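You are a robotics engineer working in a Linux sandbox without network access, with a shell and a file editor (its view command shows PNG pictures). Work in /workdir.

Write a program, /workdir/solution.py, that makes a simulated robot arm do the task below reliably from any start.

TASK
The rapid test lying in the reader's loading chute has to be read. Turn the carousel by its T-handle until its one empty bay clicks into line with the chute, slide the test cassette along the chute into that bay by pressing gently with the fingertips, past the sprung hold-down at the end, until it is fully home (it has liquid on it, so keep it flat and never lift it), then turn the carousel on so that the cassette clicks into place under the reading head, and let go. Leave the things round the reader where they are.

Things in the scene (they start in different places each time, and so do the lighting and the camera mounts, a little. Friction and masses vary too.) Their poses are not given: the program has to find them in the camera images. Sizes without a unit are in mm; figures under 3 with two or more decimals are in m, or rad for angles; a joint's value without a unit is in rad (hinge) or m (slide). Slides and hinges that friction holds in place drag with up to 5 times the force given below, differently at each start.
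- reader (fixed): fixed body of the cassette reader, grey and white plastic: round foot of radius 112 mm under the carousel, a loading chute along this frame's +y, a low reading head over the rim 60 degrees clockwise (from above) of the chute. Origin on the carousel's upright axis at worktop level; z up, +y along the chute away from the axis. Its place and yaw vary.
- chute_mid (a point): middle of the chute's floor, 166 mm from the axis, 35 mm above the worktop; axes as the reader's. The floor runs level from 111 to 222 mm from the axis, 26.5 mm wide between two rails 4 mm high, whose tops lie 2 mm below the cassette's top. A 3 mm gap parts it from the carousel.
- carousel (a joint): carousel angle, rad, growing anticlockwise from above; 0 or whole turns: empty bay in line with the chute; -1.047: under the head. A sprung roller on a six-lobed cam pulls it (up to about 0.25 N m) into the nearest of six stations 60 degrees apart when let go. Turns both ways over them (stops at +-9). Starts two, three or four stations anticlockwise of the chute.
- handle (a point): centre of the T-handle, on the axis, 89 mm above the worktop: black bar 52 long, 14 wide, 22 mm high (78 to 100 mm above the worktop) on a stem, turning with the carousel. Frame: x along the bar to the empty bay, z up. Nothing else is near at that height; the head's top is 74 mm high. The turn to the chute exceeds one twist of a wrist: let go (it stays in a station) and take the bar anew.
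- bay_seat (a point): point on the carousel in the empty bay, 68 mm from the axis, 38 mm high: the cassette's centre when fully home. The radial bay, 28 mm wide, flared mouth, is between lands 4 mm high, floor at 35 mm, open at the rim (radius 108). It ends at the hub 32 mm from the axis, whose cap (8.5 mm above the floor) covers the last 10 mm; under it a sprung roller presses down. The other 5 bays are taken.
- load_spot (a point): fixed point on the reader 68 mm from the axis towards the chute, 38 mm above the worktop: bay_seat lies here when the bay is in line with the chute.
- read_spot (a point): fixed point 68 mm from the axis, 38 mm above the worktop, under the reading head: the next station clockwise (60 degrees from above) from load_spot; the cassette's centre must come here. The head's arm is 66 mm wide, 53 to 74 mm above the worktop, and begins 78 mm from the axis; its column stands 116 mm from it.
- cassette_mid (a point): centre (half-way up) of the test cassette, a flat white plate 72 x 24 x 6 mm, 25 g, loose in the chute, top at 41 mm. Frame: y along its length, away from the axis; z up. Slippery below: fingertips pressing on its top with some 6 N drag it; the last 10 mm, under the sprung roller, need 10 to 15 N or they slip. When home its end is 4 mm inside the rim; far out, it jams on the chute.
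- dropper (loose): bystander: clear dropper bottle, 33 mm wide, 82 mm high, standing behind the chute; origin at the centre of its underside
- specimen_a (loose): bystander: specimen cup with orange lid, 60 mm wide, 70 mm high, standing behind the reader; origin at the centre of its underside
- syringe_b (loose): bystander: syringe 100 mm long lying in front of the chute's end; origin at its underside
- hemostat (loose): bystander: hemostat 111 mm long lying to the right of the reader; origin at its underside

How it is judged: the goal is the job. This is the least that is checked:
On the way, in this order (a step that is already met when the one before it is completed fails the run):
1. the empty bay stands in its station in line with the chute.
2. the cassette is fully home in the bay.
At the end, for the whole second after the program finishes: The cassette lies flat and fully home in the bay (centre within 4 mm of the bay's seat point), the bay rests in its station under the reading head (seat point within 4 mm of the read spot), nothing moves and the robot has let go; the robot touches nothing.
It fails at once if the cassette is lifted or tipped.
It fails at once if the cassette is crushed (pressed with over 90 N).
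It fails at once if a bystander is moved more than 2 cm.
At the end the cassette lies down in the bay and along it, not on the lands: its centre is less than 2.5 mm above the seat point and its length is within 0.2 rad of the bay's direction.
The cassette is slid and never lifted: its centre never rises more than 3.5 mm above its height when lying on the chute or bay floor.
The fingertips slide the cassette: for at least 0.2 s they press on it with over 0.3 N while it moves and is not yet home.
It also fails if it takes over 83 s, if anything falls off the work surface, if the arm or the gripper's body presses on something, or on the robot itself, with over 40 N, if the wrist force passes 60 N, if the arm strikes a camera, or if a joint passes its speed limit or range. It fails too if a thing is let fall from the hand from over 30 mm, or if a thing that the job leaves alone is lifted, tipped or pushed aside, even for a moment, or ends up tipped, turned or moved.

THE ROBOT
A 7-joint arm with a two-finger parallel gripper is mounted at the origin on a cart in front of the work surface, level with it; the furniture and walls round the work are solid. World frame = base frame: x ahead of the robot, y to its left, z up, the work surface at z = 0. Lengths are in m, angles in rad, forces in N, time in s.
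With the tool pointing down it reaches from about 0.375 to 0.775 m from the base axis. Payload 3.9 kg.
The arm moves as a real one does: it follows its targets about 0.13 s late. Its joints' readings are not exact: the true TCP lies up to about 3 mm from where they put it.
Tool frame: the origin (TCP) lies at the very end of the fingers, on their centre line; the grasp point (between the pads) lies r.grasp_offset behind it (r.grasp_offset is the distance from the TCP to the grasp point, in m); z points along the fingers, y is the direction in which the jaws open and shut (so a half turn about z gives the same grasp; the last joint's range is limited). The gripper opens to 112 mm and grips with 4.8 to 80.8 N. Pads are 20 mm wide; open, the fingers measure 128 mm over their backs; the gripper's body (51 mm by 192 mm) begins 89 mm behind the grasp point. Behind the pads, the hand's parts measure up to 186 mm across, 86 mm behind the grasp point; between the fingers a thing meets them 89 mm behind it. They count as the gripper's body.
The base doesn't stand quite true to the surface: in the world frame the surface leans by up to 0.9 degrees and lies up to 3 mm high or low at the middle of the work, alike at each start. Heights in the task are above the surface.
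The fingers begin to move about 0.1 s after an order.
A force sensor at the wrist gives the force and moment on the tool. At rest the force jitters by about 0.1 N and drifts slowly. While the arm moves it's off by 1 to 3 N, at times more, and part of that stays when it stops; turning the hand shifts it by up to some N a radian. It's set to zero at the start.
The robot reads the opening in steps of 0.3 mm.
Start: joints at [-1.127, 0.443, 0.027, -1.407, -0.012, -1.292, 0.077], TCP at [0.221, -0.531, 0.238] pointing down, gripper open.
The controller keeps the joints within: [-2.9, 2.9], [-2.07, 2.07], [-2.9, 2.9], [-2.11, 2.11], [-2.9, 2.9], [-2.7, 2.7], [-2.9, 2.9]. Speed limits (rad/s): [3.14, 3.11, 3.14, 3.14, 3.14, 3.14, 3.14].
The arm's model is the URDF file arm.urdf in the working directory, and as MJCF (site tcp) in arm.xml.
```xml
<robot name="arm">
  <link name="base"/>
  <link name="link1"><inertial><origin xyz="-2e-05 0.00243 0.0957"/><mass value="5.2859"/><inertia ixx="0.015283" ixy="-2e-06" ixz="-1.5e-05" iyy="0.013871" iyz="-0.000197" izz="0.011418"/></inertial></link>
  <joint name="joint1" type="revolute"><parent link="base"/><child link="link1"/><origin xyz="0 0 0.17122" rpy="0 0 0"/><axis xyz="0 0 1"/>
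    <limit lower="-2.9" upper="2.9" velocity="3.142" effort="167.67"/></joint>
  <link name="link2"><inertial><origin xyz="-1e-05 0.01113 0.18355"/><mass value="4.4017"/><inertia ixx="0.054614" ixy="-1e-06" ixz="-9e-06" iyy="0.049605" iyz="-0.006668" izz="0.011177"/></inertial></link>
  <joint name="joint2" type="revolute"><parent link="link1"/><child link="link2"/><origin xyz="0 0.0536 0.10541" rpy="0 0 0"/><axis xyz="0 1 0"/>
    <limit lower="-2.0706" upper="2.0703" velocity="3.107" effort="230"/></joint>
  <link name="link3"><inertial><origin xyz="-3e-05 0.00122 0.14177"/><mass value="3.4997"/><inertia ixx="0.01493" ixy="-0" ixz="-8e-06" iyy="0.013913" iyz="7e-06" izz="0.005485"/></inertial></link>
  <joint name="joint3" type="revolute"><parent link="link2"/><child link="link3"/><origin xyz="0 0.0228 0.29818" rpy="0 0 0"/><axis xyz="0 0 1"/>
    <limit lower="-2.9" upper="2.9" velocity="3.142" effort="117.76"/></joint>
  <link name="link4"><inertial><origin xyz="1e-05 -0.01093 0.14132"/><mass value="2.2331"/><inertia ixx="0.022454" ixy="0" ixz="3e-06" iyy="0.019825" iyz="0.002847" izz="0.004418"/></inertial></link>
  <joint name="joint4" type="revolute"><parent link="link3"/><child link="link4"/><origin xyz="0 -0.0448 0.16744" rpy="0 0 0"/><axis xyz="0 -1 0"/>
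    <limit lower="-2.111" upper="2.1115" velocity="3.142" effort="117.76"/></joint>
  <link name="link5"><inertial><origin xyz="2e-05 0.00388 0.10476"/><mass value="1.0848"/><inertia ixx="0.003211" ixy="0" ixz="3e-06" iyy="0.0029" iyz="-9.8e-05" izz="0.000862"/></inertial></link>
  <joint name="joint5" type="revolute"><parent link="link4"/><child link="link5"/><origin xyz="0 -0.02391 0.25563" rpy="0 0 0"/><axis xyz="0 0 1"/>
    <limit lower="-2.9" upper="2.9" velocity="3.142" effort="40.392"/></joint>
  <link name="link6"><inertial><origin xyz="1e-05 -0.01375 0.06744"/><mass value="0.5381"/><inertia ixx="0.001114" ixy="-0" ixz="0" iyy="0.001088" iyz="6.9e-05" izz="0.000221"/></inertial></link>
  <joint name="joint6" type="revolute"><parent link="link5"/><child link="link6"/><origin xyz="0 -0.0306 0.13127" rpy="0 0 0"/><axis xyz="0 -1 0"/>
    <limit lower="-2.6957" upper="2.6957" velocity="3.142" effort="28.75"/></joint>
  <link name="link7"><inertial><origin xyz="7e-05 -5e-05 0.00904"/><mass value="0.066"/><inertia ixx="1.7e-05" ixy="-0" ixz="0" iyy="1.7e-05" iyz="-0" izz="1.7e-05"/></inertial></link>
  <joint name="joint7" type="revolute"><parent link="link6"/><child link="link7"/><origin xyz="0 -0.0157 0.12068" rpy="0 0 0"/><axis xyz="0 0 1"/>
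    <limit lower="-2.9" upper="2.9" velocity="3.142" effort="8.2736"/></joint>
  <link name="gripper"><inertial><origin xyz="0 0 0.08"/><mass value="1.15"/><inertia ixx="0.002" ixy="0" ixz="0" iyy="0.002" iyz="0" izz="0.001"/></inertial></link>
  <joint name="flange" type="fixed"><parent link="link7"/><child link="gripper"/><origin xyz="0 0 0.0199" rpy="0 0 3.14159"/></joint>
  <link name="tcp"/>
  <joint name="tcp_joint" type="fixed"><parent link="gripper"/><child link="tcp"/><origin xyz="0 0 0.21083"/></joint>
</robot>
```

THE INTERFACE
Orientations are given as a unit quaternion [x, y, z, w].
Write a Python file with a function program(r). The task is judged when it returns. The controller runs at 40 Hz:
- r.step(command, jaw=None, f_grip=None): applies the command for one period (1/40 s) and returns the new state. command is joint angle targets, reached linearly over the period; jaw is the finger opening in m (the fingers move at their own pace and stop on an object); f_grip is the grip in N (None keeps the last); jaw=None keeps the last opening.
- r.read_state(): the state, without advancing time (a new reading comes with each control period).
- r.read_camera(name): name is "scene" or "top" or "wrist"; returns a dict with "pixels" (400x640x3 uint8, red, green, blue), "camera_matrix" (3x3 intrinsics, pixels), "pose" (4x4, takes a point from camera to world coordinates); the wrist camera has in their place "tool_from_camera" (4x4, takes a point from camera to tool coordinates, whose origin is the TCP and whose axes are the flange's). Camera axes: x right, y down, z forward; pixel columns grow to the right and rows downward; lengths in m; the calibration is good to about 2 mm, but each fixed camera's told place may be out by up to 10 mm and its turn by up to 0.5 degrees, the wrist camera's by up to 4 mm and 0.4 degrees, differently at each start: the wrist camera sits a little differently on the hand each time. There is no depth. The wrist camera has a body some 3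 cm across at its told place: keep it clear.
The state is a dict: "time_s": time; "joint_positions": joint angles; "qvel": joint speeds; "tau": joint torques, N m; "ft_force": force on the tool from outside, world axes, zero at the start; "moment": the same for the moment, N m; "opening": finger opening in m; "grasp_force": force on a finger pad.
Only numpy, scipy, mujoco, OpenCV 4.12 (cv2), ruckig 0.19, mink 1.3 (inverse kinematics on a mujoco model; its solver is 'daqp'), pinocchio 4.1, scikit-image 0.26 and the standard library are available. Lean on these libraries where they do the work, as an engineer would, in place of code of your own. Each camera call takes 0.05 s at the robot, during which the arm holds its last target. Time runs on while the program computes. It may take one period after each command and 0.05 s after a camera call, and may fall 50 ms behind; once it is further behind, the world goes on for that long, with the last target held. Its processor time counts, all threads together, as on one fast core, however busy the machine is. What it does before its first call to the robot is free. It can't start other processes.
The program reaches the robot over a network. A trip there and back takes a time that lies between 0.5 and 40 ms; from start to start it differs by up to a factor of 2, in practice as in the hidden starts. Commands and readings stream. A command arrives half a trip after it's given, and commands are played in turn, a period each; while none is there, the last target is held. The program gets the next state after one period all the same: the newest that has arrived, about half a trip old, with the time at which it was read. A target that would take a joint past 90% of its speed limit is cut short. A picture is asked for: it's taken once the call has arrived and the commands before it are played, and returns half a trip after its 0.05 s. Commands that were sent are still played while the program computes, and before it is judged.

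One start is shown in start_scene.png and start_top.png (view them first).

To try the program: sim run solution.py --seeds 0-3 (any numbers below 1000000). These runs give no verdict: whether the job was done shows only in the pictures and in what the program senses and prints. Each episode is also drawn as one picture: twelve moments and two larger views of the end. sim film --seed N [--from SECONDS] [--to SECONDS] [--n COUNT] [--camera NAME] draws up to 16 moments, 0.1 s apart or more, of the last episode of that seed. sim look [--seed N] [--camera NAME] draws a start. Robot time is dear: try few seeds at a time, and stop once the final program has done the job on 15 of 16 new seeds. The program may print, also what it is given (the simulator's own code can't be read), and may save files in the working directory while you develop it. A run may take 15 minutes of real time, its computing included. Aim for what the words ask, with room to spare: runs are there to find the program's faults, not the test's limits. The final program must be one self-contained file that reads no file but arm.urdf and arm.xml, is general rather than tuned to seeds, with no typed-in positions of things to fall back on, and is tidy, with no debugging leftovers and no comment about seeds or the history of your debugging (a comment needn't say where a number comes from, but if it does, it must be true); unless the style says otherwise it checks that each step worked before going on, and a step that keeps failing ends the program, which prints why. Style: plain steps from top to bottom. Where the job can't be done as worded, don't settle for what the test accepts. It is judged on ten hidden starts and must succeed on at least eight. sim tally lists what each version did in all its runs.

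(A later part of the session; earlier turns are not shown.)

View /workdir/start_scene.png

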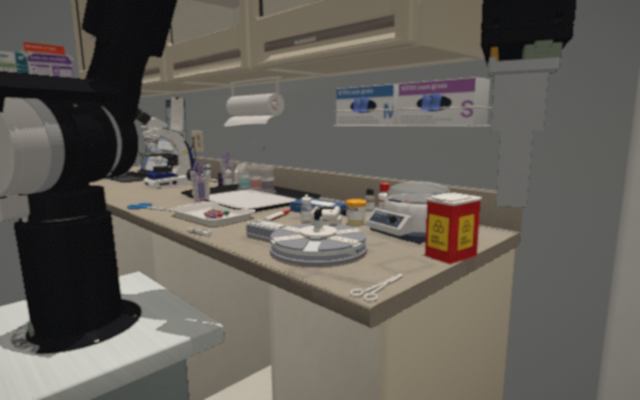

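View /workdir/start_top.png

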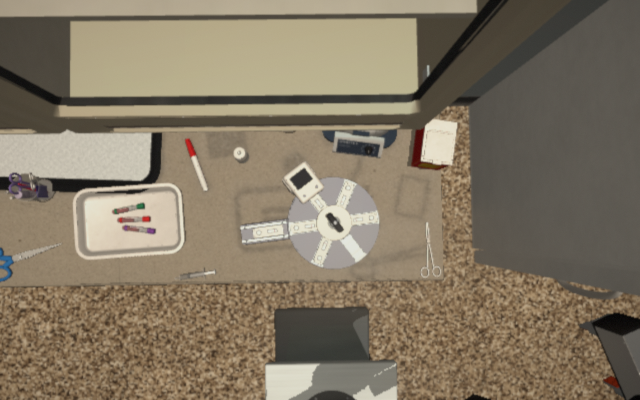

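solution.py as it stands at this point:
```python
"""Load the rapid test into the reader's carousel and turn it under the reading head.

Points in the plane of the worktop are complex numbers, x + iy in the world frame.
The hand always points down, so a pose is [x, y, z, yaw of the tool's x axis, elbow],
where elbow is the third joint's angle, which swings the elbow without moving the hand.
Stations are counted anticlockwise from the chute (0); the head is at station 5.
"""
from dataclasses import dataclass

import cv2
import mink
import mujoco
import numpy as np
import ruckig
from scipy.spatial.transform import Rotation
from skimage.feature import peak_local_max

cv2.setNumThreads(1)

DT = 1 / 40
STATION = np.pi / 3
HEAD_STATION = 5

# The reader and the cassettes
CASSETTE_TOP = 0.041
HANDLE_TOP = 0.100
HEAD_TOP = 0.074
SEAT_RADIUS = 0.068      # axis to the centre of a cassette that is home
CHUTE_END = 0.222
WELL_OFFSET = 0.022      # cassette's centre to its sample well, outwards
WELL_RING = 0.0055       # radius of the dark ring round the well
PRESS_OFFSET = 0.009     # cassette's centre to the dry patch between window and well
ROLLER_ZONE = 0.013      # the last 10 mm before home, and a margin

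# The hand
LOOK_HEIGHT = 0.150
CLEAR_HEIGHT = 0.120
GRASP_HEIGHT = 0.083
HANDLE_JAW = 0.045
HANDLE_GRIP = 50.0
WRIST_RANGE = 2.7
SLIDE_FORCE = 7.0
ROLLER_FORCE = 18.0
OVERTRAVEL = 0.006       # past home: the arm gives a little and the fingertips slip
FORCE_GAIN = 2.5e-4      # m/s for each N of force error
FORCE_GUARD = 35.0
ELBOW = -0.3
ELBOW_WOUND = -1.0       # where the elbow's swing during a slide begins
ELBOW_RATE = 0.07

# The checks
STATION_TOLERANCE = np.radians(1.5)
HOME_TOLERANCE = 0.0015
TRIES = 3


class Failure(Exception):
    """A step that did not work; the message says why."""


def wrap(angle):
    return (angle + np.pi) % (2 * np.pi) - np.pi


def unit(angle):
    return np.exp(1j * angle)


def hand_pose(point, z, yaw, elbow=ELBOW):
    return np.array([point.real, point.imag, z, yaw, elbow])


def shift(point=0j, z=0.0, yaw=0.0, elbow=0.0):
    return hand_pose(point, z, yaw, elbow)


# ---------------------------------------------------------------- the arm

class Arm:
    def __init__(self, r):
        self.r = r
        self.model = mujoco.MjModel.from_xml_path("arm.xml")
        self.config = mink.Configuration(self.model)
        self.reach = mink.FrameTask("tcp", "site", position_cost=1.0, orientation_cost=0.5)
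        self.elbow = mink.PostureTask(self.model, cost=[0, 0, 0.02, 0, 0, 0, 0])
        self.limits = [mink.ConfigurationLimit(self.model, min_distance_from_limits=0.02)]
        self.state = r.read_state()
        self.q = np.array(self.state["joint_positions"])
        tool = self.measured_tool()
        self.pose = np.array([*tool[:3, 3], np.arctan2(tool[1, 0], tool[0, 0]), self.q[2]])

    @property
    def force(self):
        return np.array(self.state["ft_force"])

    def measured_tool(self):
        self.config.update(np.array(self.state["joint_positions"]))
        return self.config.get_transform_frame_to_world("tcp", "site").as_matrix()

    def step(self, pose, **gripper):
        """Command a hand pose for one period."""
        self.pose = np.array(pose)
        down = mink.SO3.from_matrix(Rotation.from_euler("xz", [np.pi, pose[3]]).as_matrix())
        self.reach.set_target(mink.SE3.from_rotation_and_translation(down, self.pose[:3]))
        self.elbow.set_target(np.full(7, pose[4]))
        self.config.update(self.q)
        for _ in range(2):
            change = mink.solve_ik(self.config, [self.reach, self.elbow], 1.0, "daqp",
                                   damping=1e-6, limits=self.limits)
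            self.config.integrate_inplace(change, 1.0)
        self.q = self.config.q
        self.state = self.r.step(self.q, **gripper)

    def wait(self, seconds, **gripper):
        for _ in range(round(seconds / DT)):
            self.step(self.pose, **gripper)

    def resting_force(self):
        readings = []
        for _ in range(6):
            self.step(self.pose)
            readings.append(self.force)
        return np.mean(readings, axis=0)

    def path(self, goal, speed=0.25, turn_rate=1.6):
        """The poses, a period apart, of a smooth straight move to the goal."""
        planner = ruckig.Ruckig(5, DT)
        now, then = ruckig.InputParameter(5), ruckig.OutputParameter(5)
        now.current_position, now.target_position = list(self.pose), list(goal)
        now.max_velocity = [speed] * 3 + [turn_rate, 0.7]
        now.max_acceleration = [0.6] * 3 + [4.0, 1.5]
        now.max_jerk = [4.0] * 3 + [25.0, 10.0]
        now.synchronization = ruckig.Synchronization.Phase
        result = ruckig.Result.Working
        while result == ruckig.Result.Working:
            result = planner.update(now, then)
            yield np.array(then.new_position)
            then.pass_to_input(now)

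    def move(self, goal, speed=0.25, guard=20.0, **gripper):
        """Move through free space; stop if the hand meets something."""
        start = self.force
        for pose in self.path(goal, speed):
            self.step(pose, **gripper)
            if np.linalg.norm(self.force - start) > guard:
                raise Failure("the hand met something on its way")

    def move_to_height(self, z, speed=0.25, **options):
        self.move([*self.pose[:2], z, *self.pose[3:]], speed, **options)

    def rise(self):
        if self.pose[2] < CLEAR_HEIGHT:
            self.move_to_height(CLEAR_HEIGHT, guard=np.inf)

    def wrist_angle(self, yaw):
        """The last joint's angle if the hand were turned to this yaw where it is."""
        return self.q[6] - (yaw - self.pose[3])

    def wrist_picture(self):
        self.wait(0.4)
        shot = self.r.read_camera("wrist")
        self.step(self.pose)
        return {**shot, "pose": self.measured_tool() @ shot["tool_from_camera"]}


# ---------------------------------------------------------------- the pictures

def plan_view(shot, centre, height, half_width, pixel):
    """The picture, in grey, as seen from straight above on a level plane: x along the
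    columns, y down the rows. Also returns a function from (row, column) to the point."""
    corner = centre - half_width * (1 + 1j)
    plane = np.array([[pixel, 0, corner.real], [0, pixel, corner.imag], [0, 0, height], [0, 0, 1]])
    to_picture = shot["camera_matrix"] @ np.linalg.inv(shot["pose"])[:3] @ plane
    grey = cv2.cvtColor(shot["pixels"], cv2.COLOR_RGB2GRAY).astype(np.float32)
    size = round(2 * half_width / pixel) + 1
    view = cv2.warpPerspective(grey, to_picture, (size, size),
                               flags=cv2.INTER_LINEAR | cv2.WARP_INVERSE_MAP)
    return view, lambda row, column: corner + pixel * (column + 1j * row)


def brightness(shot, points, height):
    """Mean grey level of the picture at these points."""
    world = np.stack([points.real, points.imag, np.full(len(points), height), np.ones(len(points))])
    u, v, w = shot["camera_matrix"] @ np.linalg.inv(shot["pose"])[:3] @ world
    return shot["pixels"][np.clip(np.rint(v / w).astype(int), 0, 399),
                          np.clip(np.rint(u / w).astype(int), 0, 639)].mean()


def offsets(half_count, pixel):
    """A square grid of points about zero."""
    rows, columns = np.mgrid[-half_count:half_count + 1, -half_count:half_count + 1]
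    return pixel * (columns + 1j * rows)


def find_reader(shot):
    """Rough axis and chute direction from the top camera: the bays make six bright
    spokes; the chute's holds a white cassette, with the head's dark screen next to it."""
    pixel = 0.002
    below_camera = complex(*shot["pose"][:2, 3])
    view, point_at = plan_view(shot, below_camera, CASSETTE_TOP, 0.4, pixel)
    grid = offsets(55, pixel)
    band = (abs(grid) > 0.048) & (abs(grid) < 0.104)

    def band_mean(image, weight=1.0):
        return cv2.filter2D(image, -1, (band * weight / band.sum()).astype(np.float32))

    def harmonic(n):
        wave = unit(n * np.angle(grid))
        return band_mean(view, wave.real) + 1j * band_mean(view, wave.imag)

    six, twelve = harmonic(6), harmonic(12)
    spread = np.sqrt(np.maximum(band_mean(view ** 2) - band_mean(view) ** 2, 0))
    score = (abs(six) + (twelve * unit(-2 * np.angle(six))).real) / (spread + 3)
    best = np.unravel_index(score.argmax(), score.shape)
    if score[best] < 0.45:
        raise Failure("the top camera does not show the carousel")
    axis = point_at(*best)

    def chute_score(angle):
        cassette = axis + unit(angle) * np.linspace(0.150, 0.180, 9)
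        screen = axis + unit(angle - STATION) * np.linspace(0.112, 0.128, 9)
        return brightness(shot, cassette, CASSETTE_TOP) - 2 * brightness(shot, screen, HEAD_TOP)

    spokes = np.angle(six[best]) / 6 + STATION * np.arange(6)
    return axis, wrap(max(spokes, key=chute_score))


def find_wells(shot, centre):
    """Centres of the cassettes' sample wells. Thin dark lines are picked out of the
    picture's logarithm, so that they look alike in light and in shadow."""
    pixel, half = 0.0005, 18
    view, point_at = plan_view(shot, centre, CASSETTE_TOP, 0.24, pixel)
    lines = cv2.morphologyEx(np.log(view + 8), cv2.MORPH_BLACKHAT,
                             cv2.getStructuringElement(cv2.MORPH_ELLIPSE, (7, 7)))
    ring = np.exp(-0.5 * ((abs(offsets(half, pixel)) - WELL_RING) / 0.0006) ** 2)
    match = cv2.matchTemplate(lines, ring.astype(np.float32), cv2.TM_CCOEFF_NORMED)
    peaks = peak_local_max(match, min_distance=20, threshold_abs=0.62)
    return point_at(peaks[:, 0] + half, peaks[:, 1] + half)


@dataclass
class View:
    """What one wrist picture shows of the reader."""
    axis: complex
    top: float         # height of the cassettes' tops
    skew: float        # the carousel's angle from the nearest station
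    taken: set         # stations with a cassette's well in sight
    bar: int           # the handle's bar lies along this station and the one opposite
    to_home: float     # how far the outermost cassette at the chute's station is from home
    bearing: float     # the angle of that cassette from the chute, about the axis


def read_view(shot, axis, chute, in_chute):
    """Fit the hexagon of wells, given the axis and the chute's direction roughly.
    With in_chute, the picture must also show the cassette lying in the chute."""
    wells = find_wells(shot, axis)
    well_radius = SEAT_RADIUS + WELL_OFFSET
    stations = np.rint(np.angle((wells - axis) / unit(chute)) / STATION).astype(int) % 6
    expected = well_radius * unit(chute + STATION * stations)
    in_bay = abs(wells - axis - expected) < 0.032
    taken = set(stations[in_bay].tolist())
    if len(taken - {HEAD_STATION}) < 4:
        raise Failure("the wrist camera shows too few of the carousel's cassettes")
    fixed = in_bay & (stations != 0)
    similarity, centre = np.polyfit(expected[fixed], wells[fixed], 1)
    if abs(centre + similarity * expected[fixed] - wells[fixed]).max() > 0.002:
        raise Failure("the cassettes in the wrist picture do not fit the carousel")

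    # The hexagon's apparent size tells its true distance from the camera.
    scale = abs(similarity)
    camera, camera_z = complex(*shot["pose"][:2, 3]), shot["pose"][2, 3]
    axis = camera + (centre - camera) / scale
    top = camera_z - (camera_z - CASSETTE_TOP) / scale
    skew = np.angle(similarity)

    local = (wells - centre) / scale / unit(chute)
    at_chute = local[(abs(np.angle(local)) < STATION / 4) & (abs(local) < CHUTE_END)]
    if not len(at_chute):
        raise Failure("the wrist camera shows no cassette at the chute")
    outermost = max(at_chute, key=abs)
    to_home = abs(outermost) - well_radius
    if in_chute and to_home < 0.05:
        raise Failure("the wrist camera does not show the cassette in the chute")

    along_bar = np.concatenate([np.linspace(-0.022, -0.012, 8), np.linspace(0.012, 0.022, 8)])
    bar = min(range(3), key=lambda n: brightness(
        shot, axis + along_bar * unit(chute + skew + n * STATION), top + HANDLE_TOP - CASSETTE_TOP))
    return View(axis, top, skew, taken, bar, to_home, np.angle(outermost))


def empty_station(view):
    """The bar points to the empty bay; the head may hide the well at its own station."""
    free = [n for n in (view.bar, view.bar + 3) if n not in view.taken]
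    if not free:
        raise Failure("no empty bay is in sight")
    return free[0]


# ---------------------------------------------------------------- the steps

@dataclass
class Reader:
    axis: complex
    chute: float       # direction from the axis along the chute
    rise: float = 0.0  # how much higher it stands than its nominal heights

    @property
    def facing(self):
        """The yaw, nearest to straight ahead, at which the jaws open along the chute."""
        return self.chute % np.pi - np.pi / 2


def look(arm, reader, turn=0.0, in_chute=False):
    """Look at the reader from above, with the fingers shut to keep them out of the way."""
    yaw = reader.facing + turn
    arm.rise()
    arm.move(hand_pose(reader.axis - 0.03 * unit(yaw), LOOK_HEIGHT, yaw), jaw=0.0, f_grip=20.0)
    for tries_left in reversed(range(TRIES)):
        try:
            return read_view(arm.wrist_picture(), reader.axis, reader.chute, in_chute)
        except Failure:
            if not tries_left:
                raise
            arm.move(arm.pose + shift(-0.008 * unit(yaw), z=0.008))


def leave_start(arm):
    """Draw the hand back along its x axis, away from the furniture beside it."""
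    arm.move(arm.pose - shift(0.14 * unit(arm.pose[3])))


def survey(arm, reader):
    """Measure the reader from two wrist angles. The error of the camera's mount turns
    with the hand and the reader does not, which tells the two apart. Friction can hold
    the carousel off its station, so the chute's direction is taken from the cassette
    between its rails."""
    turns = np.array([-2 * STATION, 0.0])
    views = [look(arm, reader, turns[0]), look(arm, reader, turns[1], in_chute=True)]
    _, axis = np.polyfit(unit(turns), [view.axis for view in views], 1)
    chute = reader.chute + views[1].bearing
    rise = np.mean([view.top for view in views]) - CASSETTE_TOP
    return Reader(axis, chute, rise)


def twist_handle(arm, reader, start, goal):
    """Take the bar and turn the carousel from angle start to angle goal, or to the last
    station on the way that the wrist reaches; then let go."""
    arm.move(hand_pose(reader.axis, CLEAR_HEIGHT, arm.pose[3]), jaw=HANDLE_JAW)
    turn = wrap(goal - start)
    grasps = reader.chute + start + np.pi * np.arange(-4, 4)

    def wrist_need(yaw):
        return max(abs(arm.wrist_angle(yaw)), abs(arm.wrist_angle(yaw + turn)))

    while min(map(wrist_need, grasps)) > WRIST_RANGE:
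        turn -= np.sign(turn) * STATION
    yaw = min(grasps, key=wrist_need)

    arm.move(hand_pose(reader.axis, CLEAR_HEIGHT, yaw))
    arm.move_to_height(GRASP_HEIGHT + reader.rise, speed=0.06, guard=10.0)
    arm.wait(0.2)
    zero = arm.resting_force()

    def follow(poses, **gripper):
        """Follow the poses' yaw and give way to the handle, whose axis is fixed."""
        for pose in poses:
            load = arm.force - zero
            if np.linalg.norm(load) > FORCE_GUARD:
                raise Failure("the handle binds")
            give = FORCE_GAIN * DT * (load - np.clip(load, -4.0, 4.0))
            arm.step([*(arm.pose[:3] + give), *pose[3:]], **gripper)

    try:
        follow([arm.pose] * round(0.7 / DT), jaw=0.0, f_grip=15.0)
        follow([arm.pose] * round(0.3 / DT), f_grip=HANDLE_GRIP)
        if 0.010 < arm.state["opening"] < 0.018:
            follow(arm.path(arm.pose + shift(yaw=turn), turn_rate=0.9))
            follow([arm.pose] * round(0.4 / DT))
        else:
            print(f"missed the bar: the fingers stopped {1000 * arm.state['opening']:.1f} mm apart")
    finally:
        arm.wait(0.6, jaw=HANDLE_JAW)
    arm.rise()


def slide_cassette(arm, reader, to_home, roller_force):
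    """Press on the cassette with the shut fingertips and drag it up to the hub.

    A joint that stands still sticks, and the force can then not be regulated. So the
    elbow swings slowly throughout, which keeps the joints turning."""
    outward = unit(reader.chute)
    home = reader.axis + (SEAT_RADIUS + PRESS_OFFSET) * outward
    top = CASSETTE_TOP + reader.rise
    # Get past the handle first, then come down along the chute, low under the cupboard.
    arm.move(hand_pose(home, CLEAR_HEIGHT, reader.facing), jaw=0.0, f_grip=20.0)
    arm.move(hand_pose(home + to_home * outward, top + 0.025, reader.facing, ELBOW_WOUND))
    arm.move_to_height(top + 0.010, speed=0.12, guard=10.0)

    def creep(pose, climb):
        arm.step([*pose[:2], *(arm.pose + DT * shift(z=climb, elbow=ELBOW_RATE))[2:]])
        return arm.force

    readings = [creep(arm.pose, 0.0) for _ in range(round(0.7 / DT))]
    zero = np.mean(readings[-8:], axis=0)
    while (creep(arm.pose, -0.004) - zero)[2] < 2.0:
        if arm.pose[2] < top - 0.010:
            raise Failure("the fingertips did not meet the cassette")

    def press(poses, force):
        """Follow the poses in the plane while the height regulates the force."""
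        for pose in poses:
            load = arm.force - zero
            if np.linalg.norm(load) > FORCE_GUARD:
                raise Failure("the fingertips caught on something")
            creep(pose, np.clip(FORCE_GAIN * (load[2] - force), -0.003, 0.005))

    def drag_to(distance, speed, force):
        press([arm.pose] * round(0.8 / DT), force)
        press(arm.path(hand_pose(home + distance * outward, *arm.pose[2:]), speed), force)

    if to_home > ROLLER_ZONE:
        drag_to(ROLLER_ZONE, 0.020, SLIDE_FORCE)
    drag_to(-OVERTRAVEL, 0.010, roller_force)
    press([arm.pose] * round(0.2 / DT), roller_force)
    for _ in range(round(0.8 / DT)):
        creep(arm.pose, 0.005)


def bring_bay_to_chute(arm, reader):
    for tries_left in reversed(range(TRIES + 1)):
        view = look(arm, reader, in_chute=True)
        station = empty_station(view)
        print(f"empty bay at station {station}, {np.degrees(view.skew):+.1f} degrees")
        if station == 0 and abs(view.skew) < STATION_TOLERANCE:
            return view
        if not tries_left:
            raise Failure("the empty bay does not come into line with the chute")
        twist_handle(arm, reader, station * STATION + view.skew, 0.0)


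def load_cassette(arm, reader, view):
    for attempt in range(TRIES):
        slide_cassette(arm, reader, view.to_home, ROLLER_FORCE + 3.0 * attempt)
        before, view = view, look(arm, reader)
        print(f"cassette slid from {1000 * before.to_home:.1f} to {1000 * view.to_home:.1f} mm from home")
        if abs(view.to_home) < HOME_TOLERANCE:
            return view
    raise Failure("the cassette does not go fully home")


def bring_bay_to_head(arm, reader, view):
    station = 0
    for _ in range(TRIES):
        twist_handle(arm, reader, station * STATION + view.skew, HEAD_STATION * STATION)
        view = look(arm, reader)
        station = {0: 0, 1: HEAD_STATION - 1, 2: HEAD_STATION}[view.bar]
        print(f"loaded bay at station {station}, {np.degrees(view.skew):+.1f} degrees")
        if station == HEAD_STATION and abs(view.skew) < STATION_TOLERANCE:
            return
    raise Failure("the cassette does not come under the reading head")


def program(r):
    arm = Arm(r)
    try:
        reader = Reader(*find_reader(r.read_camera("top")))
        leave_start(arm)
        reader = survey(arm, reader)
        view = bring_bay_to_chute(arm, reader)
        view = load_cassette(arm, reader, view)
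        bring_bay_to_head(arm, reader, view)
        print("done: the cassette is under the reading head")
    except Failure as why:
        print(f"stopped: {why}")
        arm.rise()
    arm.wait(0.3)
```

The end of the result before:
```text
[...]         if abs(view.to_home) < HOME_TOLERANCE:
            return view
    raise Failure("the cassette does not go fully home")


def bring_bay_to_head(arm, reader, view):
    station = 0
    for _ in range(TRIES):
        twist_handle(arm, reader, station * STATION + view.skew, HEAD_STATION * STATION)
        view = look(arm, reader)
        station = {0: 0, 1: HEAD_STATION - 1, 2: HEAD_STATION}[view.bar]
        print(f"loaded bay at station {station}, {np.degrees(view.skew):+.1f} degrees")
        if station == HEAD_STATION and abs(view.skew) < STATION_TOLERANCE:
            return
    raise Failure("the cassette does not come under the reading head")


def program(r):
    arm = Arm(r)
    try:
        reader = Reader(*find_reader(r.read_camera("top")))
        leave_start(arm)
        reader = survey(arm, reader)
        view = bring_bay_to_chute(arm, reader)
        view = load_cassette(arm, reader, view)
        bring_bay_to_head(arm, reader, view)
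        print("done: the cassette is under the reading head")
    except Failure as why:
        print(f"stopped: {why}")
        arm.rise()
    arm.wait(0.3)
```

```bash
cd /workdir; python3 - <<'E'
s=open('solution.py').read()
def rep(a,b):
    global s
    assert s.count(a)==1,(a,s.count(a)); s=s.replace(a,b)
rep('''the bays make six bright
    spokes; the chute's holds a white cassette, with the head's dark screen next to it."""''','''the bays make six bright
    spokes. The chute is near the one that has a white cassette beyond it and the head's
    dark screen over the next spoke clockwise."""''')
rep("""    return axis, wrap(max(spokes, key=chute_score))
""","""    play = np.radians(np.arange(-9, 10, 3))
    return axis, wrap(max(spokes, key=lambda spoke: max(map(chute_score, spoke + play))))
""")
rep("dry patch","bare patch")
rep('''        print(f"cassette slid from {1000 * before.to_home:.1f} to {1000 * view.to_home:.1f} mm from home")
''','''        print(f"cassette slid from {1000 * before.to_home:.1f} "
              f"to {1000 * view.to_home:.1f} mm from home")
''')
rep("""    def creep(pose, climb):
""",'''    def creep(pose, climb):
        """One period at the pose's place in the plane, climbing at this speed."""
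''')
open('solution.py','w').write(s)
E
for s in $(seq 300 323); do sim look --seed $s --camera top | awk '{print $2}'; done > looks.txt
cat > t2.py <<'E'
import pickle,cv2,numpy as np
src=open('solution.py').read().replace("    play = np.radians(np.arange(-9, 10, 3))\n","    play = np.radians(np.arange(-9, 10, 3))\n    print(round(float(score[best]),2),sorted([int(max(map(chute_score,k+play))) for k in spokes])[-2:],end=' ')\n")
import types,sys; M=types.ModuleType('M'); sys.modules['M']=M; exec(src,M.__dict__)
o=pickle.load(open('d/p0.pkl','rb'))['top']
for f in open('looks.txt').read().split():
    o['pixels']=cv2.imread(f)[...,::-1].copy(); a,c=M.find_reader(o); print(np.round(a,3),round(np.degrees(c)))
E
python3 t2.py
```

```text
0.74 [-111, 81] (0.463-0.012j) 78
0.73 [-25, 140] (0.449-0.02j) 78
0.66 [-118, 90] (0.493+0.022j) 87
0.65 [-93, 60] (0.457+0.04j) 82
0.73 [-90, 69] (0.465-0.04j) 80
0.63 [-108, 90] (0.455+0.038j) 86
0.7 [-74, 57] (0.429-0.006j) 84
0.7 [-90, 54] (0.455+0.036j) 92
0.74 [-109, 112] (0.475-0.006j) 76
0.72 [-108, 127] (0.483+0.012j) 98
0.74 [-6, 90] (0.421+0.022j) 90
0.72 [-21, 106] (0.459-0.034j) 82
0.74 [-125, 97] (0.449-0.074j) 81
0.73 [-106, 98] (0.451+0.058j) 81
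0.7 [-81, 78] (0.481+0.008j) 86
0.66 [-32, 43] (0.431-0.018j) 93
0.6 [-32, 109] (0.469+0.048j) 92
0.7 [-128, 69] (0.471-0.024j) 94
0.61 [-66, 27] (0.441+0.05j) 85
0.73 [-55, 88] (0.447+0.024j) 81
0.64 [-103, 64] (0.483+0.018j) 91
0.71 [-105, 89] (0.449-0.044j) 100
0.66 [-29, 14] (0.437-0.016j) 85
0.71 [-93, 103] (0.455+0.048j) 93
```

```bash
cd /workdir; sim run solution.py --seeds 308-315 | grep -v '^  printed'
```

```text
seed 308: ran (45.23 s, 0.08 s of it while the program computed)
  peaks (forces smoothed over 0.04 s; joint_speed as a share of its limit): {'wrist_N': 20.16, 'joint_speed': 0.53}
    empty bay at station 4, +0.2 degrees
    empty bay at station 0, +0.1 degrees
    cassette slid from 98.7 to 0.2 mm from home
    loaded bay at station 5, +0.3 degrees
    done: the cassette is under the reading head
seed 309: ran (45.49 s)
  peaks (forces smoothed over 0.04 s; joint_speed as a share of its limit): {'wrist_N': 20.39, 'joint_speed': 0.52}
    empty bay at station 2, +0.3 degrees
    empty bay at station 0, +0.0 degrees
    cassette slid from 106.5 to -0.1 mm from home
    loaded bay at station 5, +0.2 degrees
    done: the cassette is under the reading head
seed 310: ran (47.31 s, 0.07 s of it while the program computed)
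  peaks (forces smoothed over 0.04 s; joint_speed as a share of its limit): {'wrist_N': 19.75, 'joint_speed': 0.52}
    empty bay at station 3, -0.1 degrees
    empty bay at station 0, +0.1 degrees
    cassette slid from 103.5 to -0.3 mm from home
    loaded bay at station 5, +0.1 degrees
    done: the cassette is under the reading head
seed 311: ran (44.78 s, 0.07 s of it while the program computed)
  peaks (forces smoothed over 0.04 s; joint_speed as a share of its limit): {'wrist_N': 20.1, 'joint_speed': 0.52}
    empty bay at station 4, +3.0 degrees
    empty bay at station 0, +0.0 degrees
    cassette slid from 104.4 to 0.1 mm from home
    loaded bay at station 5, +0.1 degrees
    done: the cassette is under the reading head
seed 312: ran (46.38 s)
  peaks (forces smoothed over 0.04 s; joint_speed as a share of its limit): {'wrist_N': 19.82, 'joint_speed': 0.52}
    empty bay at station 3, +0.5 degrees
    empty bay at station 0, -0.0 degrees
    cassette slid from 89.7 to -0.4 mm from home
    loaded bay at station 5, +0.3 degrees
    done: the cassette is under the reading head
seed 313: ran (45.49 s)
  peaks (forces smoothed over 0.04 s; joint_speed as a share of its limit): {'wrist_N': 19.65, 'joint_speed': 0.53}
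    empty bay at station 4, +3.6 degrees
    empty bay at station 0, -0.1 degrees
    cassette slid from 95.3 to -0.1 mm from home
    loaded bay at station 5, +0.4 degrees
    done: the cassette is under the reading head
seed 314: ran (45.6 s, 0.08 s of it while the program computed)
  peaks (forces smoothed over 0.04 s; joint_speed as a share of its limit): {'wrist_N': 19.87, 'joint_speed': 0.52}
    empty bay at station 4, -0.1 degrees
    empty bay at station 0, +0.0 degrees
    cassette slid from 90.9 to 0.2 mm from home
    loaded bay at station 5, +0.1 degrees
    done: the cassette is under the reading head
seed 315: ran (44.42 s)
  peaks (forces smoothed over 0.04 s; joint_speed as a share of its limit): {'wrist_N': 19.77, 'joint_speed': 0.52}
    empty bay at station 4, +0.0 degrees
    empty bay at station 0, -0.0 degrees
    cassette slid from 86.8 to -0.1 mm from home
    loaded bay at station 5, +0.2 degrees
    done: the cassette is under the reading head
seed 308 drawn, picture: /workdir/pics/film_29_308.png
seed 309 drawn, picture: /workdir/pics/film_29_309.png
seed 310 drawn, picture: /workdir/pics/film_29_310.png
seed 311 drawn, picture: /workdir/pics/film_29_311.png
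seed 312 drawn, picture: /workdir/pics/film_29_312.png
seed 313 drawn, picture: /workdir/pics/film_29_313.png
seed 314 drawn, picture: /workdir/pics/film_29_314.png
seed 315 drawn, picture: /workdir/pics/film_29_315.png
8 run
```

```bash
cd /workdir; sim run solution.py --seeds 316-323 | grep -v '^  printed'; python3 - <<'E'
import cv2,glob,numpy as np
fs=[sorted(glob.glob(f'pics/film_*_{s}.png'))[-1] for s in range(308,324)]
ims=[cv2.imread(f) for f in fs]
w=[i[675:1035,0:480] for i in ims]
cv2.imwrite('m.png',np.vstack([np.hstack(w[k:k+4]) for k in range(0,16,4)]))
looks=open('looks.txt').read().split()[8:]
rows=[]
for i,l in zip(ims,looks):
    a=cv2.imread(l); b=i[675:,600:]
    rows.append(np.hstack([a[110:300,150:480],cv2.resize(b,(533,400))[110:300,97:427]]))
cv2.imwrite('m2.png',np.vstack([np.hstack(rows[k:k+2]) for k in range(0,16,2)]))
E
sim tally solution.py
```

View /workdir/m.png

View /workdir/m2.png

```text
seed 316: ran (46.28 s, 0.13 s of it while the program computed)
  peaks (forces smoothed over 0.04 s; joint_speed as a share of its limit): {'wrist_N': 19.8, 'joint_speed': 0.52}
    empty bay at station 4, +0.1 degrees
    empty bay at station 0, -0.1 degrees
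    cassette slid from 102.7 to -0.1 mm from home
    loaded bay at station 5, +0.3 degrees
    done: the cassette is under the reading head
seed 317: ran (44.62 s)
  peaks (forces smoothed over 0.04 s; joint_speed as a share of its limit): {'wrist_N': 19.99, 'joint_speed': 0.53}
    empty bay at station 4, +0.1 degrees
    empty bay at station 0, +0.0 degrees
    cassette slid from 92.0 to -0.5 mm from home
    loaded bay at station 5, +0.2 degrees
    done: the cassette is under the reading head
seed 318: ran (45.29 s, 0.07 s of it while the program computed)
  peaks (forces smoothed over 0.04 s; joint_speed as a share of its limit): {'wrist_N': 19.82, 'joint_speed': 0.53}
    empty bay at station 4, -0.2 degrees
    empty bay at station 0, -0.1 degrees
    cassette slid from 93.6 to 0.2 mm from home
    loaded bay at station 5, +0.1 degrees
    done: the cassette is under the reading head
seed 319: ran (46.15 s, 0.05 s of it while the program computed)
  peaks (forces smoothed over 0.04 s; joint_speed as a share of its limit): {'wrist_N': 19.84, 'joint_speed': 0.53}
    empty bay at station 3, +0.2 degrees
    empty bay at station 0, +0.1 degrees
    cassette slid from 87.5 to -0.1 mm from home
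    loaded bay at station 5, +0.2 degrees
    done: the cassette is under the reading head
seed 320: ran (46.74 s)
  peaks (forces smoothed over 0.04 s; joint_speed as a share of its limit): {'wrist_N': 20.98, 'joint_speed': 0.52}
    empty bay at station 3, +0.2 degrees
    empty bay at station 0, +0.1 degrees
    cassette slid from 89.3 to -0.6 mm from home
    loaded bay at station 5, +0.3 degrees
    done: the cassette is under the reading head
seed 321: ran (44.82 s)
  peaks (forces smoothed over 0.04 s; joint_speed as a share of its limit): {'wrist_N': 19.65, 'joint_speed': 0.53}
    empty bay at station 2, +5.4 degrees
    empty bay at station 0, +0.2 degrees
    cassette slid from 87.5 to -0.4 mm from home
    loaded bay at station 5, +0.2 degrees
    done: the cassette is under the reading head
seed 322: ran (45.43 s, 0.06 s of it while the program computed)
  peaks (forces smoothed over 0.04 s; joint_speed as a share of its limit): {'wrist_N': 19.74, 'joint_speed': 0.52}
    empty bay at station 4, +0.1 degrees
    empty bay at station 0, +0.1 degrees
    cassette slid from 103.1 to 0.0 mm from home
    loaded bay at station 5, +0.2 degrees
    done: the cassette is under the reading head
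seed 323: ran (45.09 s, 0.05 s of it while the program computed)
  peaks (forces smoothed over 0.04 s; joint_speed as a share of its limit): {'wrist_N': 19.83, 'joint_speed': 0.52}
    empty bay at station 2, +0.2 degrees
    empty bay at station 0, -0.0 degrees
    cassette slid from 100.4 to -0.1 mm from home
    loaded bay at station 5, +0.2 degrees
    done: the cassette is under the reading head
seed 316 drawn, picture: /workdir/pics/film_37_316.png
seed 317 drawn, picture: /workdir/pics/film_37_317.png
seed 318 drawn, picture: /workdir/pics/film_37_318.png
seed 319 drawn, picture: /workdir/pics/film_37_319.png
seed 320 drawn, picture: /workdir/pics/film_37_320.png
seed 321 drawn, picture: /workdir/pics/film_37_321.png
seed 322 drawn, picture: /workdir/pics/film_37_322.png
seed 323 drawn, picture: /workdir/pics/film_37_323.png
8 run
version 1, probe.py: 1 runs, on seeds 1; peak wrist force 0 N, highest fall 0 mm, largest shift of a thing to be left alone 0 mm
version 2, probe.py: 1 runs, on seeds 1; peak wrist force 1 N, highest fall 0 mm, largest shift of a thing to be left alone 0 mm
version 3, dev.py: 1 runs, on seeds 1; peak wrist force 26 N, highest fall 0 mm, largest shift of a thing to be left alone 0 mm
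version 4, dev.py: 2 runs, on seeds 4-5; peak wrist force 18 N, highest fall 0 mm, largest shift of a thing to be left alone 0 mm
version 5, dev.py: 3 runs, on seeds 2-3,6; peak wrist force 18 N, highest fall 0 mm, largest shift of a thing to be left alone 0 mm
version 6, solution.py: 8 runs, on seeds 100-107; peak wrist force 20 N, highest fall 0 mm, largest shift of a thing to be left alone 0 mm
version 7, dev.py: 3 runs, on seeds 102,104-105; peak wrist force 18 N, highest fall 0 mm, largest shift of a thing to be left alone 0 mm
version 8, dev.py: 2 runs, on seeds 104-105; peak wrist force 20 N, highest fall 0 mm, largest shift of a thing to be left alone 0 mm
version 9, solution.py as it stands: 16 runs, on seeds 308-323; peak wrist force 21 N, highest fall 0 mm, largest shift of a thing to be left alone 0 mm
```

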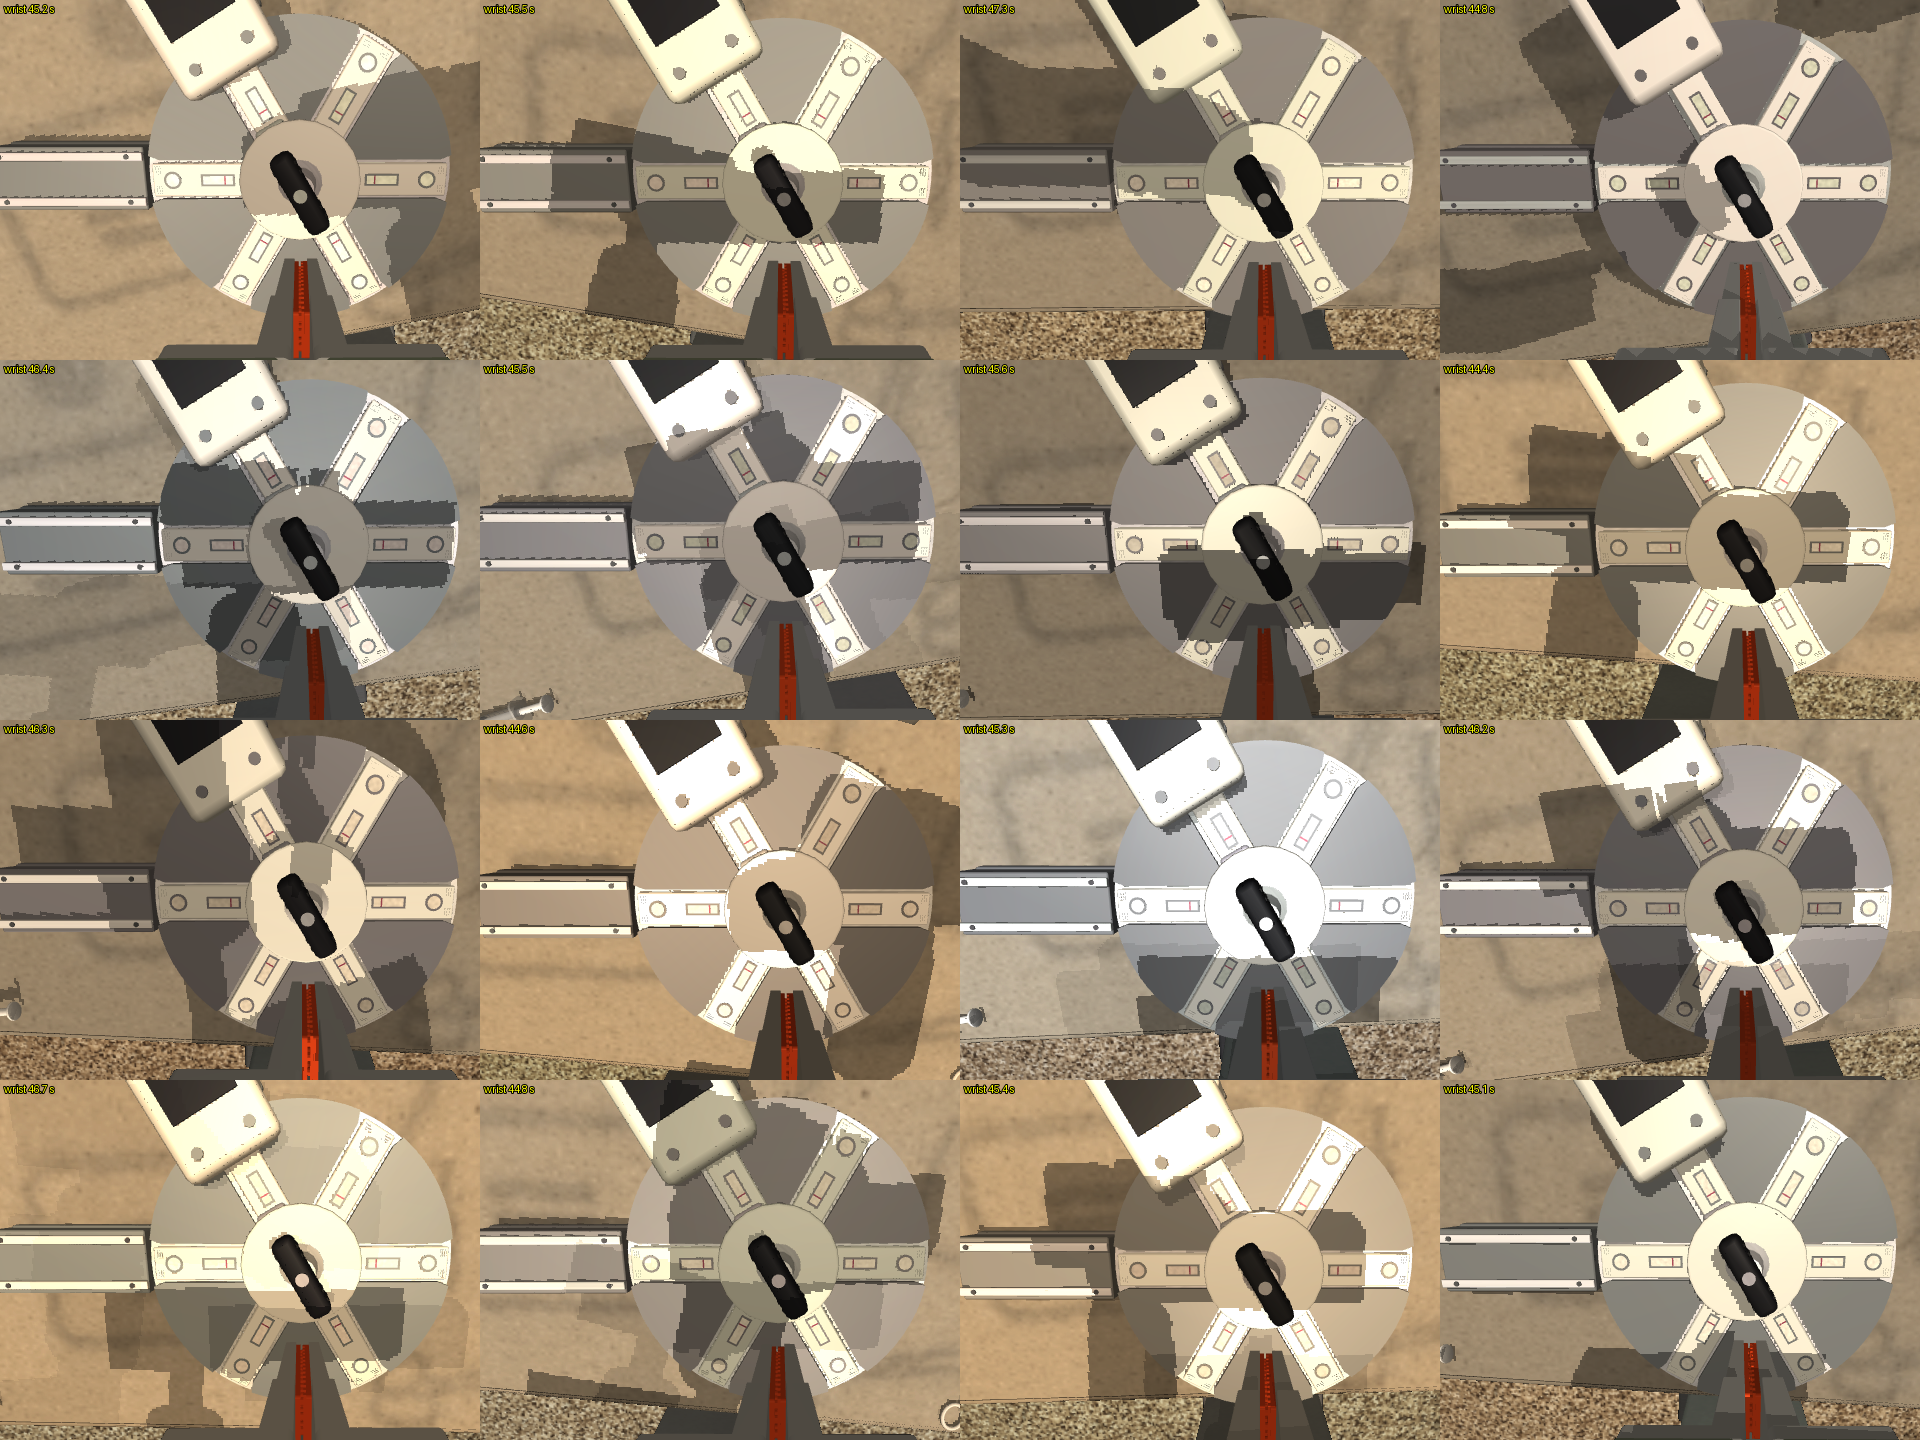

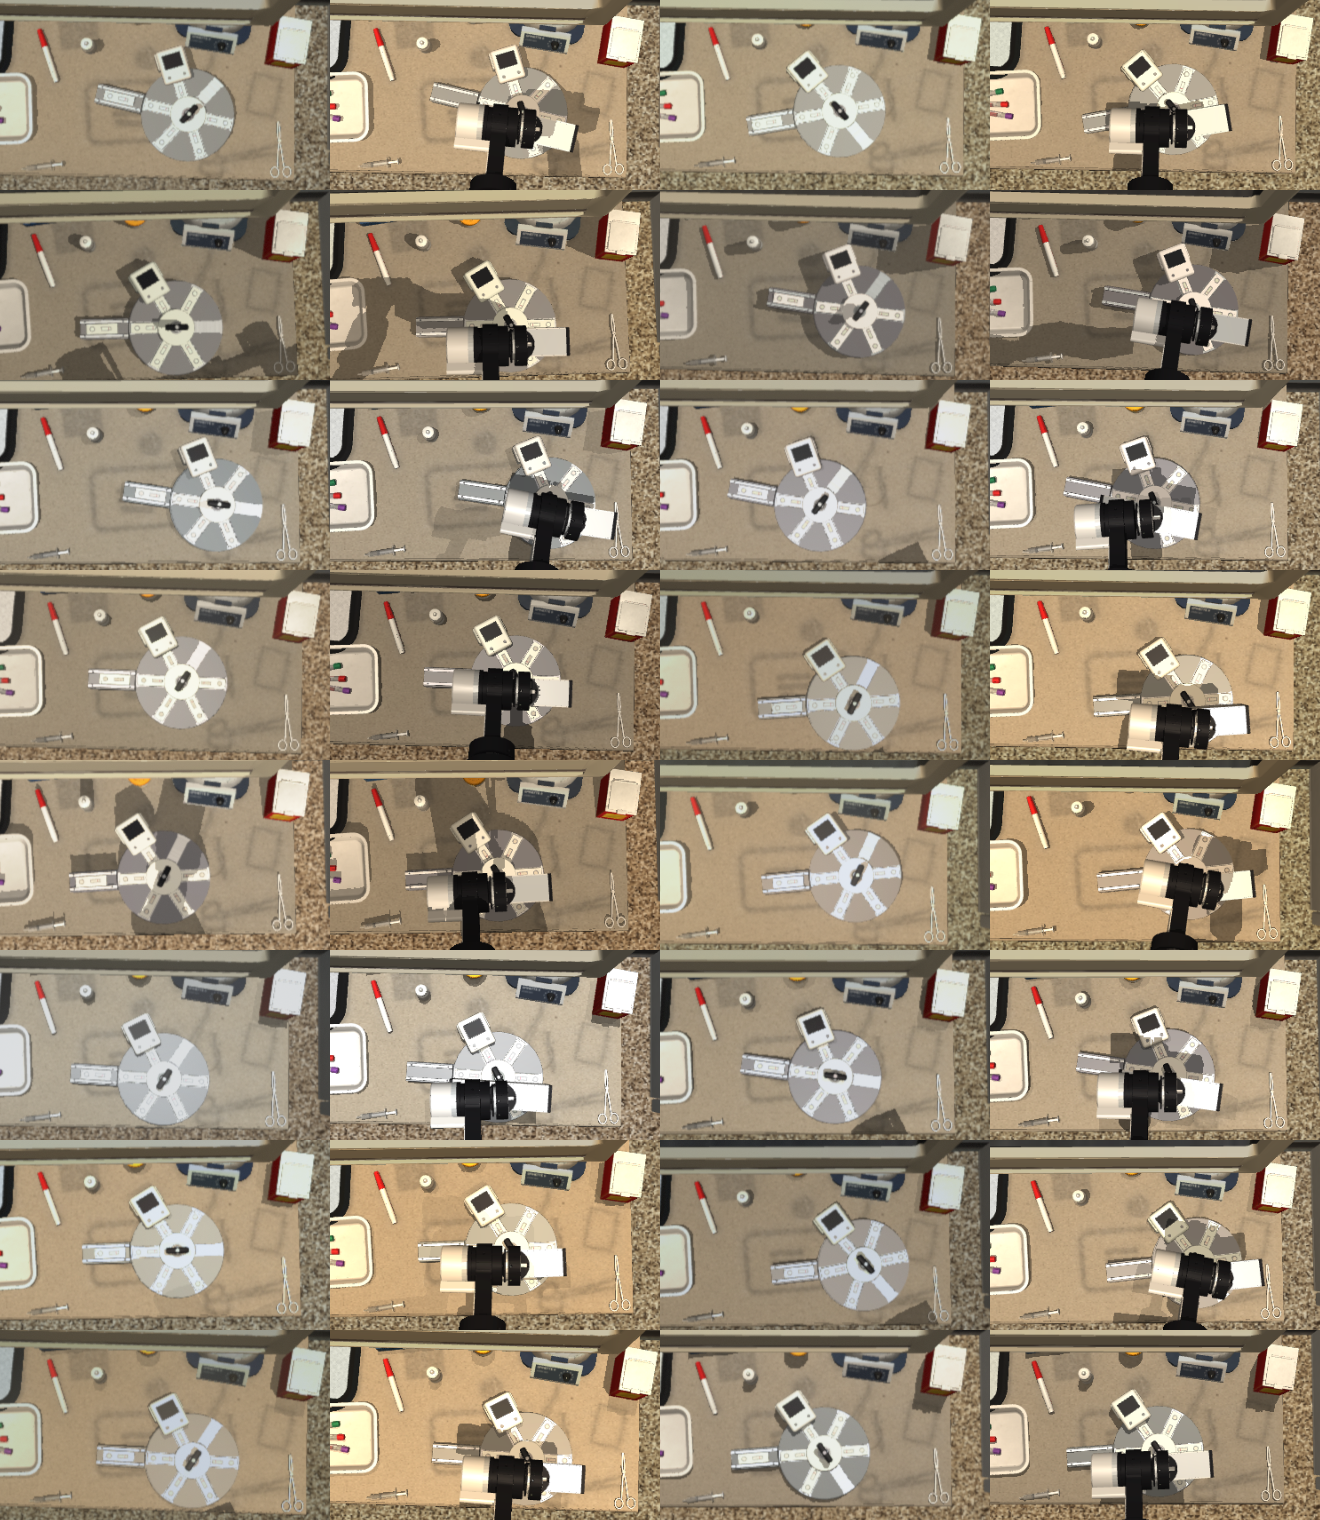

